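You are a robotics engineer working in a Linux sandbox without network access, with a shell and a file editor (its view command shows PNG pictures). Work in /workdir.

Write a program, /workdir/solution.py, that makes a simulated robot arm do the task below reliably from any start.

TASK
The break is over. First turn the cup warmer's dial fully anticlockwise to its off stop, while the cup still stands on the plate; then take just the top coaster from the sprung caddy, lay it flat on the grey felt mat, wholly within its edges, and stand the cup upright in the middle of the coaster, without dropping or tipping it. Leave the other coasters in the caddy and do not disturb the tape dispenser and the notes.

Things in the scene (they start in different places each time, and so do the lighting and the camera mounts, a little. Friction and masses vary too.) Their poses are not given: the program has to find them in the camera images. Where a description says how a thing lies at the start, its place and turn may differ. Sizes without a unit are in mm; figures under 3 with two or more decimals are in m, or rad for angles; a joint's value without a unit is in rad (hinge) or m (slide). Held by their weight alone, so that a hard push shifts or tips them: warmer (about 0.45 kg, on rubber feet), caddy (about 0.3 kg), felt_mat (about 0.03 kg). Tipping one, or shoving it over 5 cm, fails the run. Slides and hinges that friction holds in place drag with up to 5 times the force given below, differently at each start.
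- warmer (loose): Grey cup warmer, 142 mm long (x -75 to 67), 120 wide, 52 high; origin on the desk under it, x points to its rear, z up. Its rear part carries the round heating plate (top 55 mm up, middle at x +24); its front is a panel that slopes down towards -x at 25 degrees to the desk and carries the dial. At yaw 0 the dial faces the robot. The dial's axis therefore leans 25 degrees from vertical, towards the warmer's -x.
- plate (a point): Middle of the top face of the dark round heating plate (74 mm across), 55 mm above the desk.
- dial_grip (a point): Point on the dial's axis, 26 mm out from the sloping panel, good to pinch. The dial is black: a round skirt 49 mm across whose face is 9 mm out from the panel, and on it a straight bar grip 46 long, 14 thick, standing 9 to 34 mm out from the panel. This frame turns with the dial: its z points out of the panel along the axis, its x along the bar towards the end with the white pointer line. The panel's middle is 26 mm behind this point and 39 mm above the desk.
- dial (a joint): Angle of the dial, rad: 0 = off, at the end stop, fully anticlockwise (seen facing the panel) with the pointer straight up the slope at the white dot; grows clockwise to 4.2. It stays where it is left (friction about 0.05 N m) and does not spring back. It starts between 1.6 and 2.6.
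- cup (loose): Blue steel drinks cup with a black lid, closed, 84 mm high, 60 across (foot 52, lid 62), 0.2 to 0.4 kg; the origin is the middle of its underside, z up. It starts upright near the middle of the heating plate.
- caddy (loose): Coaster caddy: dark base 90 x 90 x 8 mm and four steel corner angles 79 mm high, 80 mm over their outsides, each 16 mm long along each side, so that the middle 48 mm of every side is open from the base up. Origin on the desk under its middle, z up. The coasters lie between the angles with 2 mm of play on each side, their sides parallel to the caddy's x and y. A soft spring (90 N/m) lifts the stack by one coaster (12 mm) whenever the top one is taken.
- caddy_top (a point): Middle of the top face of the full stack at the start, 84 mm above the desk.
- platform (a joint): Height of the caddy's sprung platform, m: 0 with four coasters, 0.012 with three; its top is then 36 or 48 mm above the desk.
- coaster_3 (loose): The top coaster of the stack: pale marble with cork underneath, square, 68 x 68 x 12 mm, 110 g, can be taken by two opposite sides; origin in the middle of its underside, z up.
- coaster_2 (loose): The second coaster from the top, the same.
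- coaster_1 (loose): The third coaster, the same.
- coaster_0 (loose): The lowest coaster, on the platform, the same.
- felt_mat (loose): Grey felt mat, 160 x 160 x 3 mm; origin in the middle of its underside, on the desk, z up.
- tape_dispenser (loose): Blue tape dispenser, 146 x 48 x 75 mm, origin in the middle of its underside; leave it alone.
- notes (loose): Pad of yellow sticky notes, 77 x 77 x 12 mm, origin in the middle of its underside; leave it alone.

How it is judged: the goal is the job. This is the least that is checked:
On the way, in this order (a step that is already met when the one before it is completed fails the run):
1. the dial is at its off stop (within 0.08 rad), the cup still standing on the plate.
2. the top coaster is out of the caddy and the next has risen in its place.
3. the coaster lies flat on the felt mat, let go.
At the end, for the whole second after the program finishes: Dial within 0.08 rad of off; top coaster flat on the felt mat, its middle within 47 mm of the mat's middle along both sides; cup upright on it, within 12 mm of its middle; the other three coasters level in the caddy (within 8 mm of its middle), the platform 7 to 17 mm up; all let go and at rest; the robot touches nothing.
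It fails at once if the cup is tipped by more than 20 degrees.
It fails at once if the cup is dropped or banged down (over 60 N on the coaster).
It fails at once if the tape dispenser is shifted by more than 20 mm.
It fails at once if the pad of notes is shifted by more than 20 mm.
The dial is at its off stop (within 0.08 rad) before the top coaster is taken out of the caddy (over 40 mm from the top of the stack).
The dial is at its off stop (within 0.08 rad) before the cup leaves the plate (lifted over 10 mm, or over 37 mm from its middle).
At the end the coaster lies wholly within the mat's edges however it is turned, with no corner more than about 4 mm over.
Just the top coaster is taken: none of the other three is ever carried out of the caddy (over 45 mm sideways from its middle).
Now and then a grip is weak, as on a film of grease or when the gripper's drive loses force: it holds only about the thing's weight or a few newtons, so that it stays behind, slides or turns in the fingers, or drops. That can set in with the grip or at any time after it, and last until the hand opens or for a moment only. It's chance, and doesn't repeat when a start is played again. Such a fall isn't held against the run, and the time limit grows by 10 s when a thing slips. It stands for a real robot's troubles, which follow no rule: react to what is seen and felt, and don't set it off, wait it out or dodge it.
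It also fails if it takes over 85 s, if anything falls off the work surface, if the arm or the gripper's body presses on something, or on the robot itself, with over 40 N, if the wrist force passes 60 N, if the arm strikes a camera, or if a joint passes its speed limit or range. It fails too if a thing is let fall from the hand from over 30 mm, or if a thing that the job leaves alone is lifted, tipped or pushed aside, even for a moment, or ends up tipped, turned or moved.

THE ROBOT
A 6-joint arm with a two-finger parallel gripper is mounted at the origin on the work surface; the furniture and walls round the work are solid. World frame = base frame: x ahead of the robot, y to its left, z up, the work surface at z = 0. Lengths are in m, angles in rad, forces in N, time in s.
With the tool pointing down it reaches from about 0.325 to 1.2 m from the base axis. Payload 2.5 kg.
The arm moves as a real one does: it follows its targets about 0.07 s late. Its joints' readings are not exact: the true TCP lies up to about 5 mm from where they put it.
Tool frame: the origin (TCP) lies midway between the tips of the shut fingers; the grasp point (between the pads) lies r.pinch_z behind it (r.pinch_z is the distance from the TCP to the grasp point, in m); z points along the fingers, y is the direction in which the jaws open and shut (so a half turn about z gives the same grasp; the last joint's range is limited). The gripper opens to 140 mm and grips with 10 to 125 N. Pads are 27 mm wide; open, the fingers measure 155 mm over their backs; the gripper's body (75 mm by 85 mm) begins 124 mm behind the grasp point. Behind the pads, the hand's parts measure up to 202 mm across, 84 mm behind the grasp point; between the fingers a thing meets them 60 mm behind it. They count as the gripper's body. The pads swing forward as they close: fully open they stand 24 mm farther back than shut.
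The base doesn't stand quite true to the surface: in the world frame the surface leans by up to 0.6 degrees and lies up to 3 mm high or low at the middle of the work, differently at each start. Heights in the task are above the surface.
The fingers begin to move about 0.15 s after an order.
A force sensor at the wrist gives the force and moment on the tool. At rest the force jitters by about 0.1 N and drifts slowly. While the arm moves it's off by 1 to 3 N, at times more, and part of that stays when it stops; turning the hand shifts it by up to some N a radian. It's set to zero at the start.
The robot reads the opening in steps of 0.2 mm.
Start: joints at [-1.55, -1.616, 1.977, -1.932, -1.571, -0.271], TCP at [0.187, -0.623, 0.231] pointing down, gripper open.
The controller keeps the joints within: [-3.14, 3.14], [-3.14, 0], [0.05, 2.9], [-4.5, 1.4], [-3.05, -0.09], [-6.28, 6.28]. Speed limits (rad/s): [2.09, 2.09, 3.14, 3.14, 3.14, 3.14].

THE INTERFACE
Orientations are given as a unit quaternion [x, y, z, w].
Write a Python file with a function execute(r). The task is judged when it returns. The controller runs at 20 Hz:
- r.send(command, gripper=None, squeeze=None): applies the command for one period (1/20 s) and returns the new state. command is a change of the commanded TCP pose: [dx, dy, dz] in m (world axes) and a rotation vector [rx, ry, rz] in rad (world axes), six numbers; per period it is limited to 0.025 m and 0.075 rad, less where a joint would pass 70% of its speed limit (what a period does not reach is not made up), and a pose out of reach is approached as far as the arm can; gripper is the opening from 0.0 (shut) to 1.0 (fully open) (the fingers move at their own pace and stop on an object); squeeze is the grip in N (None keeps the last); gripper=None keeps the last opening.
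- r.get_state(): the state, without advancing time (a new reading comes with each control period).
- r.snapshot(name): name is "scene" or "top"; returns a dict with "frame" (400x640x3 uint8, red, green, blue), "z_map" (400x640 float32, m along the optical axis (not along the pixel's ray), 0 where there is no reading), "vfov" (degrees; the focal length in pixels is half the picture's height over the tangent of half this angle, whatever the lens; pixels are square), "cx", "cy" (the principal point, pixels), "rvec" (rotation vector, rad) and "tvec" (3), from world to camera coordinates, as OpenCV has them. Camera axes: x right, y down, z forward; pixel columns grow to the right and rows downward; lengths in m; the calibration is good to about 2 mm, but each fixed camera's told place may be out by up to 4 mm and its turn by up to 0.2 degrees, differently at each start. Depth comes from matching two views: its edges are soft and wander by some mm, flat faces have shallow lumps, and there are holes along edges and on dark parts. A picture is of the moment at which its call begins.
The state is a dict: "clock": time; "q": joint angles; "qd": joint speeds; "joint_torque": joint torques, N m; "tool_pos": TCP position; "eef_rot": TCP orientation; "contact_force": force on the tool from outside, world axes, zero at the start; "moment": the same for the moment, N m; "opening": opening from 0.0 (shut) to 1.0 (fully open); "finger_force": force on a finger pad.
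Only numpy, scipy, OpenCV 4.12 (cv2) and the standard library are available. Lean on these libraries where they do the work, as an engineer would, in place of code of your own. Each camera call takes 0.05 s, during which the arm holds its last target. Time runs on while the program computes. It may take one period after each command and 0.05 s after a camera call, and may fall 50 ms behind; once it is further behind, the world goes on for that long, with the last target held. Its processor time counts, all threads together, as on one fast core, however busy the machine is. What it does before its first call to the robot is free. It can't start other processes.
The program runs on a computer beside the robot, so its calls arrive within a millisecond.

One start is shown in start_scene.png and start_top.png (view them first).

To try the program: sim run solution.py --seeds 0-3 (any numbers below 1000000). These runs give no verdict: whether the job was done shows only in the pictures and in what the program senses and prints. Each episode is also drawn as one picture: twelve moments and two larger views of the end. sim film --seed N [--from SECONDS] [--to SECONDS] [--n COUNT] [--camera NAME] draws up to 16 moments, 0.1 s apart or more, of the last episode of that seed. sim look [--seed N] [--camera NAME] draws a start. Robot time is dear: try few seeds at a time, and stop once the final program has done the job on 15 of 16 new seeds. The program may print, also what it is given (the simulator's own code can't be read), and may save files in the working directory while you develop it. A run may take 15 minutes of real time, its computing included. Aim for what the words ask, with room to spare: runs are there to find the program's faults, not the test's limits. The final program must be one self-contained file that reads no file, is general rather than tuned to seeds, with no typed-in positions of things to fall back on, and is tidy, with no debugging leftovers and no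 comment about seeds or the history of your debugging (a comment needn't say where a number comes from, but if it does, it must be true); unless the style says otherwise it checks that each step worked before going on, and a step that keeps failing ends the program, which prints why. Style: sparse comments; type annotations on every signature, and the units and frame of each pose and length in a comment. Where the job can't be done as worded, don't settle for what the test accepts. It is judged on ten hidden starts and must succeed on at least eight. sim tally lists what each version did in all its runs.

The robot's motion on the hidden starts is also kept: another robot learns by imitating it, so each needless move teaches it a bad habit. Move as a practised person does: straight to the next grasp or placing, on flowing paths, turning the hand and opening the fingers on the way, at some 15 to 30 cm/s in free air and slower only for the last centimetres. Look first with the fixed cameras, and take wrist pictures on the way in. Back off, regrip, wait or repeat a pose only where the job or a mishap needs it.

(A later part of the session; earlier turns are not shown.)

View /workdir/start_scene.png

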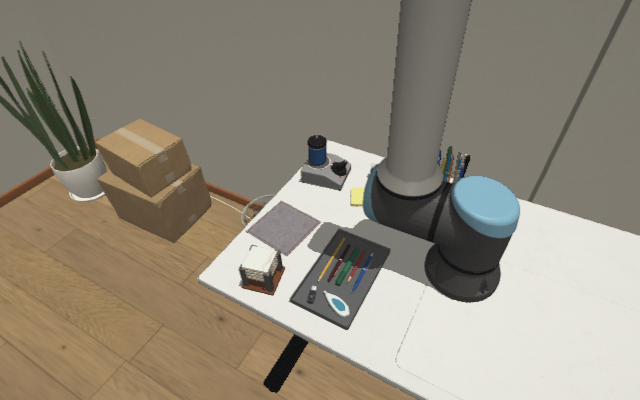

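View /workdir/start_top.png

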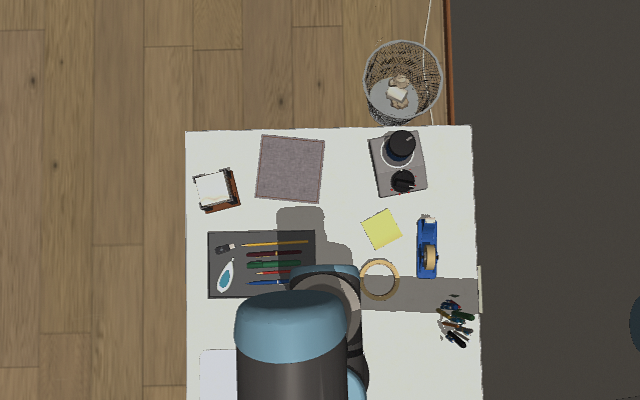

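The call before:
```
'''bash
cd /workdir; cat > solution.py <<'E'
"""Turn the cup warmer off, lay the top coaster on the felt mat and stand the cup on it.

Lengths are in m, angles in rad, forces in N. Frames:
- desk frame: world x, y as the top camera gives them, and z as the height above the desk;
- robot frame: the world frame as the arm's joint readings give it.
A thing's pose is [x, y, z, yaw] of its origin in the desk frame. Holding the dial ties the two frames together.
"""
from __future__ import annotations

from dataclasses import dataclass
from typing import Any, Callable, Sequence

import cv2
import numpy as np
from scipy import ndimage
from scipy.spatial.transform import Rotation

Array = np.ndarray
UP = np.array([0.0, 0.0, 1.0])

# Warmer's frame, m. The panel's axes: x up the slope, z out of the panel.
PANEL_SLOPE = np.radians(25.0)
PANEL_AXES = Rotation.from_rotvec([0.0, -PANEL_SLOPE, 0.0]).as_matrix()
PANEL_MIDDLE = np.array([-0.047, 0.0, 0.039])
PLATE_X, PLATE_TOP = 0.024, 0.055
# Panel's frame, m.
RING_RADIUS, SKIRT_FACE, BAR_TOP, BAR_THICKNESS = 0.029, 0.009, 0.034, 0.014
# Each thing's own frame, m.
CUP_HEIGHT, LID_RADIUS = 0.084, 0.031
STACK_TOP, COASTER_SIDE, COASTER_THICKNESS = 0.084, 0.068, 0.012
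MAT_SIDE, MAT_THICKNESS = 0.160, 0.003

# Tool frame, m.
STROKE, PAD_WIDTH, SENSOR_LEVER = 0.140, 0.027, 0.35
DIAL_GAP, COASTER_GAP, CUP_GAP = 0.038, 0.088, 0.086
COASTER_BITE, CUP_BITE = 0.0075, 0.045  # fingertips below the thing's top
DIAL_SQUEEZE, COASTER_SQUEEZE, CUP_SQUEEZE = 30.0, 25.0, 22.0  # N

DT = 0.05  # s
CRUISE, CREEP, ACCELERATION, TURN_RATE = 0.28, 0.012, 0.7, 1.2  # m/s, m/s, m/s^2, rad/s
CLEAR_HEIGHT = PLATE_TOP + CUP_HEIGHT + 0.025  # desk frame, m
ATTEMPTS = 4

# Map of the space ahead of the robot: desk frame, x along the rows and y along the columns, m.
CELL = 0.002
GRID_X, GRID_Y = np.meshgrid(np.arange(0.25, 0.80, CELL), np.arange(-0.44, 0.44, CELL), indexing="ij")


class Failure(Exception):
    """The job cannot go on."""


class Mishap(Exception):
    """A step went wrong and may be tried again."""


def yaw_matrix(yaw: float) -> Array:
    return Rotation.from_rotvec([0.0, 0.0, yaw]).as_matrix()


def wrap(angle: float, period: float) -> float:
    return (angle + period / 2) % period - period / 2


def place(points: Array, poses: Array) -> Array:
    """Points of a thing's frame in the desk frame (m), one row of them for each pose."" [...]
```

```text
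seed 0: ran (23.59 s, 0.39 s of it while the program computed)
  peaks (forces smoothed over 0.04 s; joint_speed as a share of its limit): {'wrist_N': 16.64, 'joint_speed': 0.53}
  printed:
    warmer [ 515.6 -234.3    0.  -243.9] dial 1.90 scene_shift [-8.7 -0.3  0.   0. ]
    dial: the hand met something on its way
    warmer [ 515.8 -235.     0.  -243.9] dial 1.89
    dial: the hand met something on its way
    warmer [ 516.8 -235.     0.  -243.9] dial 1.91
    dial: the hand met something on its way
    warmer [ 517.6 -235.3    0.  -243.9] dial 1.91
    dial: the hand met something on its way
    warmer [ 518.1 -235.3    0.  -237.6] dial 1.89
    stopped: could not turn the dial off
    log 2
seed 0 drawn, picture: /workdir/pics/film_15_0.png
1 run
 3.62   464.5 -221.7   49.3 lag   0.3  -0.2  -0.2 q6 1.174 F   1.2  -0.8   0.8 Ft  -0.0  -1.7  -0.2 Mt -0.936  0.310 -0.019 gap 38.0 ff 0.0
 3.67 464.6 -221.8   49.3 lag  -0.3   0.0   1.0 q6 1.174 F   2.0  -1.4  -0.0 Ft   0.2  -2.2   1.0 Mt -0.863  0.346 -0.003 gap 38.0 ff 0.0
 3.72 464.2 -221.8   50.2 lag  -0.8   0.2   2.1 q6 1.173 F   1.8  -1.3   0.1 Ft   0.2  -2.1   0.8 Mt -0.875  0.329 -0.013 gap 38.0 ff 0.0
 3.77 463.3 -221.5   52.0 lag  -1.7   0.4   4.1 q6 1.171 F   2.2  -1.5  -0.1 Ft   0.1  -2.4   1.2 Mt -0.894  0.323 -0.015 gap 38.0 ff 0.0
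 3.82 461.7 -221.0   55.3 lag  -2.5   0.5   6.1 q6 1.167 F   2.9  -1.2  -0.4 Ft  -0.4  -2.7   1.7 Mt -0.899  0.320 -0.018 gap 38.0 ff 0.0
 3.87 459.5 -220.5   60.3 lag  -3.4   0.7   8.1 q6 1.162 F   2.7  -1.1  -0.7 Ft  -0.3  -2.3   1.8 Mt -0.884  0.337 -0.009 gap 38.0 ff 0.0
 3.92 456.5 -219.7   66.8 lag  -4.2   0.9  10.0 q6 1.155 F   2.4  -1.2  -1.2 Ft  -0.1  -2.0   2.2 Mt -0.911  0.333 -0.017 gap 38.0 ff 0.0
 3.97 452.8 -218.8   75.0 lag  -5.1   1.2  11.8 q6 1.147 F   1.9  -1.4  -0.7 Ft   0.3  -1.8   1.6 Mt -0.888  0.338 -0.006 gap 38.0 ff 0.0
 4.02 448.4 -217.7   84.6 lag  -5.9   1.4  13.7 q6 1.136 F   1.6  -0.3   0.1 Ft  -0.5  -1.4   0.6 Mt -0.912  0.331 -0.006 gap 38.0 ff 0.0
 4.07 443.4 -216.5   95.8 lag  -6.5   1.6  15.1 q6 1.124 F   1.9  -1.8   1.1 Ft   0.4  -2.8  -0.1 Mt -0.919  0.339 -0.005 gap 38.0 ff 0.0
 4.12 438.0 -215.2  107.9 lag  -6.8   1.6  15.4 q6 1.112 F   2.1  -2.1   0.5 Ft   0.6  -2.9   0.6 Mt -0.904  0.325 -0.015 gap 38.0 ff 0.0
 4.17 432.4 -213.9  120.5 lag  -6.8   1.8  15.4 q6 1.100 F   1.4  -2.8   0.6 Ft   1.5  -2.7   0.3 Mt -0.911  0.335 -0.017 gap 38.0 ff 0.0
 4.22 426.8 -212.5  133.1 lag  -6.7   2.2  15.1 q6 1.090 F   1.7  -2.5   1.6 Ft   1.0  -3.2  -0.5 Mt -0.888  0.357 -0.009 gap 38.0 ff 0.0
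 4.27 421.5 -210.6  145.4 lag  -5.7   4.0  13.5 q6 1.082 F   1.4  -3.0   2.0 Ft   1.5  -3.4  -1.0 Mt -0.800  0.452 -0.005 gap 38.0 ff 0.0
 4.32 417.0 -207.4  156.6 lag  -4.3   6.0  10.9 q6 1.079 F   1.2  -2.2   2.2 Ft   1.0  -2.9  -1.4 Mt -0.756  0.459 -0.001 gap 38.0 ff 0.0
 4.37 413.8 -202.7  166.0 lag  -2.8   8.0   8.4 q6 1.083 F   0.2  -1.9   1.6 Ft   1.3  -1.8  -1.2 Mt -0.724  0.449 -0.011 gap 38.0 ff 0.0
 4.42 411.7 -196.3  173.2 lag  -1.4   9.9   6.2 q6 1.094 F  -0.0  -1.9   2.1 Ft   1.4  -1.7  -1.8 Mt -0.713  0.449 -0.008 gap 38.0 ff 0.0
 4.47 410.8 -188.2  178.7 lag   0.1  12.2   4.3 q6 1.113 F   0.7  -1.5   0.7 Ft   0.8  -1.6  -0.2 Mt -0.703  0.473 -0.004 gap 38.0 ff 0.0
 4.52 411.1 -178.2  182.4 lag   1.6  14.6   2.3 q6 1.141 F   0.9  -2.3   1.0 Ft   1.3  -2.3  -0.4 Mt -0.703  0.478 -0.007 gap 38.0 ff 0.0
 4.57 412.7 -166.3  184.5 lag   2.9  16.2   0.4 q6 1.178 F   1.6  -1.7   1.0 Ft   0.5  -2.4  -0.3 Mt -0.685  0.408 -0.005 gap 38.0 ff 0.0
 4.62 415.1 -153.2  185.1 lag   3.3  16.6  -0.3 q6 1.222 F   1.6  -2.0   0.9 Ft   0.7  -2.6  -0.2 Mt -0.662  0.283  0.014 gap 38.0 ff 0.0
 4.67 417.9 -139.6  185.1 lag   3.4  16.5  -0.3 q6 1.269 F   1.8  -2.6  -0.0 Ft   1.3  -2.8   0.8 Mt -0.654  0.243 -0.026 gap 38.0 ff 0.0
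 4.72 420.8 -126.0  185.0 lag   3.5  16.4  -0.2 q6 1.317 F   1.3  -1.9   0.6 Ft   0.9  -2.2  -0.1 Mt -0.598  0.215  0.003 gap 38.0 ff 0.0
 4.77 423.7 -112.4  185.0 lag   3.5  16.3  -0.1 q6 1.365 F   0.5  -2.8   0.9 Ft   2.0  -2.1  -0.5 Mt -0.546  0.203 -0.021 gap 38.0 ff 0.0
 4.82 426.6  -98.9  185.0 lag   3.4  16.2  -0.1 q6 1.413 F   1.9  -1.5  -0.1 Ft   0.3  -2.3   0.6 Mt -0.498  0.183  0.000 gap 38.0 ff 0.0
 4.87 429.6  -85.4  185.0 lag   3.4  16.2  -0.1 q6 1.460 F   2.3  -1.8   0.8 Ft   0.2  -3.1  -0.2 Mt -0.457  0.179 -0.012 gap 38.0 ff 0.0
 4.92 432.5  -71.9  185.0 lag   3.4  16.2  -0.1 q6 1.506 F   2.3  -1.3   0.8 Ft  -0.2  -2.8  -0.3 Mt -0.414  0.145 -0.027 gap 38.0 ff 0.0
 4.97 435.4  -58.4  185.0 lag   3.4  16.2  -0.1 q6 1.551 F   2.4  -1.3   1.1 Ft  -0.2  -2.9  -0.5 Mt -0.368  0.143 -0.016 gap 38.0 ff 0.0
 5.02 438.3  -44.9  185.0 lag   3.4  16.2  -0.1 q6 1.595 F   2.7  -2.2   0.1 Ft   0.4  -3.4   0.4 Mt -0.330  0.124  0.001 gap 38.0 ff 0.0
 5.07 441.2  -31.4  185.0 lag   3.4  16.2  -0.1 q6 1.638 F   2.2  -2.1  -1.2 Ft   0.7  -2.8   1.6 Mt -0.272  0.112 -0.002 gap 38.0 ff 0.0
 5.12 444.1  -18.0  185.0 lag   3.4  16.2  -0.1 q6 1.679 F   0.8  -1.2  -0.3 Ft   0.6  -1.2   0.4 Mt -0.223  0.114 -0.007 gap 38.0 ff 0.0
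 5.17 447.0   -4.5  185.0 lag   3.4  16.2  -0.1 q6 1.719 F   1.1  -3.2  -1.3 Ft   2.1  -2.5   1.5 Mt -0.185  0.081  0.009 gap 38.0 ff 0.0
 5.22 450.0    9.0  185.0 lag   3.4  16.2  -0.1 q6 1.758 F   3.1  -2.5   0.3 Ft   0.4  -4.0   0.0 Mt -0.128  0.075 -0.015 gap 38.0 ff 0.0
 5.27 452.9   22.4  185.0 lag   3.4  16.2  -0.1 q6 1.795 F   2.8  -2.8   0.1 Ft   0.8  -3.9   0.2 Mt -0.111  0.066  0.004 gap 38.0 ff 0.0
 5.32 455.8   35.9  185.0 lag   3.4  16.2  -0.1 q6 1.831 F   2.4  -1.6  -1.2 Ft   0.0  -2.8   1.3 Mt -0.061  0.043  0.002 gap 38.0 ff 0.0
 5.37 458.7   49.4  185.0 lag   3.3  16.2  -0.1 q6 1.866 F   1.7  -1.4   0.3 Ft   0.2  -2.2  -0.2 Mt -0.036  0.044 -0.013 gap 38.0 ff 0.0
 5.42 461.6   62.9  185.0 lag   3.3  16.3  -0.1 q6 1.900 F   1.6  -0.5  -1.3 Ft  -0.4  -1.5   1.4 Mt -0.003  0.016  0.003 gap 38.0 ff 0.0
 5.47 464.5   76.3  185.0 lag   3.3  16.3  -0.1 q6 1.932 F   1.3  -1.6   0.1 Ft   0.6  -2.0  -0.1 Mt  0.031  0.016 -0.001 gap 38.0 ff 0.0
 5.52 467.4   89.6  185.0 lag   3.1  15.4  -0.1 q6 1.963 F   1.2  -1.8   1.5 Ft   0.9  -2.0  -1.4 Mt  0.032 -0.066 -0.011 gap 38.0 ff 0.0
 5.57 470.1  102.2  185.0 lag   2.8  13.6  -0.1 q6 1.992 F   1.7  -1.2   0.9 Ft   0.1  -2.1  -0.9 Mt  0.032 -0.144 -0.017 gap 38.0 ff 0.0
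 5.62 472.5  113.3  185.0 lag   2.3  11.6  -0.1 q6 2.017 F   1.8   0.3   0.3 Ft  -1.2  -1.4  -0.3 Mt  0.017 -0.149 -0.000 gap 38.0 ff 0.0
 5.67 474.5  122.8  184.9 lag   1.9   9.6  -0.1 q6 2.038 F   3.0  -0.1   0.8 Ft  -1.6  -2.6  -0.8 Mt  0.044 -0.160  0.001 gap 38.0 ff 0.0
 5.72 476.2  130.7  184.9 lag   1.5   7.6  -0.0 q6 2.055 F   2.5  -1.2   0.6 Ft  -0.4  -2.7  -0.6 Mt  0.025 -0.162 -0.006 gap 38.0 ff 0.0
 5.77 477.4  136.8  184.9 lag   1.1   5.5  -0.0 q6 2.068 F   2.6  -0.7   0.1 Ft  -0.8  -2.6  -0.1 Mt  0.006 -0.169 -0.015 gap 38.0 ff 0.0
 5.82 478.4  141.2  184.9 lag   0.7   3.2   0.0 q6 2.078 F   2.3  -0.4   0.2 Ft  -0.9  -2.1  -0.2 Mt  0.006 -0.186 -0.005 gap 38.0 ff 0.0
 5.87 478.9  143.9  184.9 lag   0.4   1.8   0.0 q6 2.084 F   2.2  -1.0   0.1 Ft  -0.4  -2.3  -0.1 Mt  0.045 -0.120 -0.004 gap 38.0 ff 0.0
 6.12   479.4  145.5  184.9 lag   0.2  -1.1   0.0 q6 2.087 F   1.7  -0.6  -0.1 Ft  -0.4  -1.7   0.1 Mt  0.016 -0.081 -0.008 gap 38.0 ff 0.0
 6.17   479.5  144.5  184.9 lag   0.4  -2.2   0.0 q6 2.085 F   1.4  -0.8   0.3 Ft  -0.1  -1.6  -0.3 Mt  0.016 -0.058 -0.001 gap 38.0 ff 0.0
 6.22   479.8  142.5  184.9 lag   0.7  -4.3   0.0 q6 2.081 F   1.5  -1.0   0.3 Ft   0.0  -1.8  -0.3 Mt -0.043 -0.126 -0.007 gap 38.0 ff 0.0
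 6.27   480.4  138.8  184.9 lag   1.0  -6.4  -0.0 q6 2.073 F   0.9  -0.5  -0.0 Ft  -0.0  -1.0   0.0 Mt -0.044 -0.125 -0.007 gap 38.0 ff 0.0
 6.32   481.2  133.3  184.9 lag   1.2  -8.5  -0.0 q6 2.061 F   0.9  -0.7   0.6 Ft   0.1  -1.1  -0.6 Mt -0.034 -0.138 -0.008 gap 38.0 ff 0.0
 6.37   482.3  126.2  184.9 lag   1.4 -10.6  -0.0 q6 2.046 F   1.2  -0.5  -0.2 Ft  -0.2  -1.3   0.2 Mt -0.047 -0.139  0.004 gap 38.0 ff 0.0
 6.42   483.4  117.3  184.9 lag   1.5 -12.6  -0.0 q6 2.028 F   0.6   0.3  -0.7 Ft  -0.6  -0.3   0.7 Mt -0.030 -0.148  0.002 gap 38.0 ff 0.0
 6.47   484.7  106.7  184.9 lag   1.4 -14.7  -0.0 q6 2.006 F   1.0  -0.7   0.0 Ft   0.0  -1.2  -0.0 Mt -0.015 -0.149 -0.004 gap 38.0 ff 0.0
 6.52   486.0   94.5  184.9 lag   1.2 -16.2  -0.1 q6 1.980 F   0.7  -1.5  -0.7 Ft   0.9  -1.4   0.7 Mt  0.045 -0.123 -0.013 gap 38.0 ff 0.0
 6.57   487.0   81.2  184.9 lag   0.8 -16.6  -0.1 q6 1.952 F   1.2  -2.4  -0.3 Ft   1.3  -2.3   0.3 Mt  0.126 -0.050 -0.005 gap 38.0 ff 0.0
 6.62   487.8   67.5  184.8 lag   0.3 -16.6  -0.1 q6 1.923 F   2.2  -1.0  -0.0 Ft  -0.4  -2.4   0.0 Mt  0.131 -0.043 -0.008 gap 38.0 ff 0.0
 6.67   488.2   53.7  184.7 lag  -0.1 -16.6  -0.1 q6 1.894 F   3.8  -1.7  -0.2 Ft  -0.6  -4.2   0.3 Mt  0.103 -0.014 -0.013 gap 38.0 ff 0.0
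 6.72   488.3   39.9  184.7 lag  -0.6 -16.5  -0.1 q6 1.864 F   3.4  -2.2   1.2 Ft   0.0  -4.0  -1.1 Mt  0.095  0.005 -0.014 gap 38.0 ff 0.0
 6.77   487.9   26.1  184.7 lag  -1.1 -16.5  -0.1 q6 1.833 F   2.4  -1.8  -0.3 Ft   0.2  -3.0   0.4 Mt  0.056  0.009  0.001 gap 38.0 ff 0.0
 6.82   487.2   12.4  184.6 lag  -1.6 -16.4  -0.2 q6 1.801 F   2.8  -1.9  -0.1 Ft   0.1  -3.4   0.2 Mt  0.021  0.021  0.003 gap 38.0 ff 0.0
 6.87   486.1   -1.3  184.5 lag  -2.1 -16.4  -0.2 q6 1.768 F   2.7  -1.4   1.8 Ft  -0.3  -3.1  -1.6 Mt -0.041  0.036 -0.006 gap 38.0 ff 0.0
 6.92   484.5  -15.0  184.5 lag  -2.6 -16.3  -0.2 q6 1.734 F   0.9  -1.2   1.3 Ft   0.4  -1.5  -1.2 Mt -0.061  0.037  0.001 gap 38.0 ff 0.0
 6.97   482.5  -28.6  184.4 lag  -3.1 -16.2  -0.2 q6 1.698 F   2.3  -1.4   0.6 Ft  -0.1  -2.8  -0.3 Mt -0.125  0.064 -0.009 gap 38.0 ff 0.0
 7.02   480.0  -42.1  184.3 lag  -3.7 -16.1  -0.2 q6 1.661 F   2.0  -1.5   1.0 Ft   0.1  -2.6  -0.7 Mt -0.185  0.079 -0.021 gap 38.0 ff 0.0
 7.07   477.0  -55.5  184.1 lag  -4.2 -16.0  -0.2 q6 1.622 F   1.8  -1.6   1.1 Ft   0.3  -2.5  -0.8 Mt -0.230  0.111 -0.017 gap 38.0 ff 0.0
 7.12   473.6  -68.8  184.0 lag  -4.8 -15.9  -0.3 q6 1.582 F   1.7  -0.5   1.3 Ft  -0.5  -1.9  -1.0 Mt -0.277  0.130 -0.003 gap 38.0 ff 0.0
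 7.17   469.7  -82.0  183.9 lag  -5.4 -15.7  -0.3 q6 1.540 F   2.3   0.1   2.4 Ft  -1.5  -2.3  -1.9 Mt -0.341  0.129 -0.002 gap 38.0 ff 0.0
 7.22   465.2  -95.0  183.7 lag  -6.0 -15.5  -0.3 q6 1.496 F   1.7  -0.5   0.4 Ft  -0.5  -1.7   0.0 Mt -0.389  0.161  0.002 gap 38.0 ff 0.0
 7.27   460.2 -107.8  183.5 lag  -6.6 -15.2  -0.3 q6 1.450 F   1.3  -0.5   0.3 Ft  -0.3  -1.4   0.1 Mt -0.452  0.180 -0.020 gap 38.0 ff 0.0
 7.32   454.8 -120.4  183.3 lag  -7.2 -15.0  -0.3 q6 1.402 F   2.6  -0.6   0.8 Ft  -0.9  -2.7  -0.0 Mt -0.493  0.203 -0.010 gap 38.0 ff 0.0
 7.37   448.8 -132.8  183.1 lag  -7.8 -14.7  -0.3 q6 1.353 F   2.6  -1.1   0.9 Ft  -0.5  -2.9  -0.0 Mt -0.543  0.214 -0.025 gap 38.0 ff 0.0
 7.42   442.3 -144.8  182.9 lag  -8.1 -14.2  -0.3 q6 1.301 F   0.7  -0.9   1.2 Ft   0.3  -1.4  -0.9 Mt -0.625  0.283  0.004 gap 38.0 ff 0.0
 7.47   435.8 -156.4  182.4 lag  -7.1 -13.0  -1.6 q6 1.250 F   0.1  -0.7   1.3 Ft   0.4  -0.9  -1.1 Mt -0.724  0.376 -0.004 gap 38.0 ff 0.0
 7.52   430.1 -167.1  181.0 lag  -5.4 -11.5  -3.7 q6 1.203 F   0.7  -1.8   1.7 Ft   1.0  -2.0  -1.2 Mt -0.767  0.415 -0.012 gap 38.0 ff 0.0
 7.57   425.9 -176.7  178.0 lag  -3.5 -10.1  -6.0 q6 1.164 F   0.9  -1.4   1.1 Ft   0.6  -1.8  -0.6 Mt -0.773  0.430 -0.014 gap 38.0 ff 0.0
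 7.62   423.3 -185.3  173.1 lag  -1.7  -8.8  -8.2 q6 1.132 F   0.5  -1.8   1.5 Ft   1.2  -1.8  -1.0 Mt -0.772  0.419  0.005 gap 38.0 ff 0.0
 7.67   422.2 -193.0  166.5 lag   0.2  -7.6 -10.6 q6 1.107 F  -0.2  -1.6   1.2 Ft   1.3  -1.1  -1.0 Mt -0.805  0.415 -0.009 gap 38.0 ff 0.0
 7.72   422.7 -199.7  157.9 lag   2.1  -6.4 -13.1 q6 1.090 F   0.5  -1.2   2.0 Ft   0.5  -1.8  -1.5 Mt -0.827  0.415 -0.003 gap 38.0 ff 0.0
 7.77   424.7 -205.4  147.3 lag   3.8  -5.0 -15.0 q6 1.080 F  -0.0  -1.4   2.1 Ft   0.9  -1.5  -1.7 Mt -0.865  0.443 -0.009 gap 38.0 ff 0.0
 7.82   428.1 -210.0  135.3 lag   5.1  -3.5 -15.5 q6 1.078 F   1.1  -0.8   0.7 Ft   0.0  -1.6  -0.1 Mt -0.900  0.446 -0.001 gap 38.0 ff 0.0
 7.87   432.4 -213.2  122.6 lag   6.0  -2.4 -15.4 q6 1.083 F   1.2  -1.5   1.4 Ft   0.5  -2.2  -0.6 Mt -0.932  0.435 -0.008 gap 38.0 ff 0.0
 7.92   437.3 -215.5  110.0 lag   6.4  -1.6 -14.8 q6 1.093 F   0.9   0.4   1.6 Ft  -1.0  -1.1  -1.1 Mt -0.924  0.392  0.001 gap 38.0 ff 0.0
 7.97   442.5 -217.1   98.0 lag   6.0  -1.2 -13.2 q6 1.105 F   1.9  -1.2   0.3 Ft   0.0  -2.1   0.6 Mt -0.892  0.330 -0.012 gap 38.0 ff 0.0
 8.02   447.3 -218.2   87.1 lag   5.3  -1.1 -11.3 q6 1.117 F   1.6  -2.0  -0.4 Ft   0.9  -2.1   1.3 Mt -0.891  0.281 -0.017 gap 38.0 ff 0.0
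 8.07   451.5 -219.1   77.7 lag   4.4  -1.1  -9.3 q6 1.127 F   1.6  -0.3  -0.2 Ft  -0.6  -1.3   0.8 Mt -0.877  0.304 -0.009 gap 38.0 ff 0.0
 8.12   455.0 -219.9   69.9 lag   3.6  -0.9  -7.4 q6 1.136 F   1.6  -0.9   0.2 Ft  -0.1  -1.8   0.6 Mt -0.891  0.309 -0.025 gap 38.0 ff 0.0
 8.17   457.8 -220.5   63.6 lag   2.8  -0.8  -5.5 q6 1.142 F   1.3  -1.3   0.1 Ft   0.4  -1.7   0.6 Mt -0.879  0.312 -0.015 gap 38.0 ff 0.0
 8.22   459.9 -220.9   58.9 lag   1.9  -0.6  -3.5 q6 1.147 F   1.7  -0.9   0.1 Ft  -0.1  -1.8   0.7 Mt -0.896  0.291  0.005 gap 38.0 ff 0.0
 8.27   461.3 -221.3   55.8 lag   1.2  -0.5  -1.9 q6 1.150 F   2.2  -1.1  -0.1 Ft  -0.2  -2.2   1.1 Mt -0.895  0.296 -0.003 gap 38.0 ff 0.0
 8.32   462.1 -221.5   54.1 lag   0.6  -0.3  -0.6 q6 1.152 F   1.9  -1.3   0.4 Ft   0.1  -2.2   0.6 Mt -0.888  0.301 -0.020 gap 38.0 ff 0.0
 8.37   462.5 -221.6   53.2 lag   0.4  -0.3  -0.4 q6 1.153 F   1.7  -1.6   0.6 Ft   0.5  -2.3   0.3 Mt -0.877  0.307 -0.006 gap 38.0 ff 0.0
 8.42   462.8 -221.8   52.8 lag   0.3  -0.2  -0.4 q6 1.154 F   1.6  -1.1   1.0 Ft   0.0  -2.2  -0.2 Mt -0.879  0.311 -0.010 gap 38.0 ff 0.0
 8.47   463.1 -221.9   52.3 lag   0.3  -0.1  -0.5 q6 1.154 F   1.4  -1.2   1.0 Ft   0.2  -2.1  -0.2 Mt -0.868  0.307  0.013 gap 38.0 ff 0.0
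 8.52   463.4 -222.0   51.8 lag   0.3  -0.1  -0.6 q6 1.155 F   1.6  -1.0   0.8 Ft  -0.0  -2.0   0.0 Mt -0.865  0.301 -0.017 gap 38.0 ff 0.0
 8.57   463.6 -222.0   51.3 lag   0.3  -0.1  -0.6 q6 1.155 F   1.9  -1.1   0.8 Ft  -0.1  -2.3   0.2 Mt -0.868  0.297 -0.013 gap 38.0 ff 0.0
```

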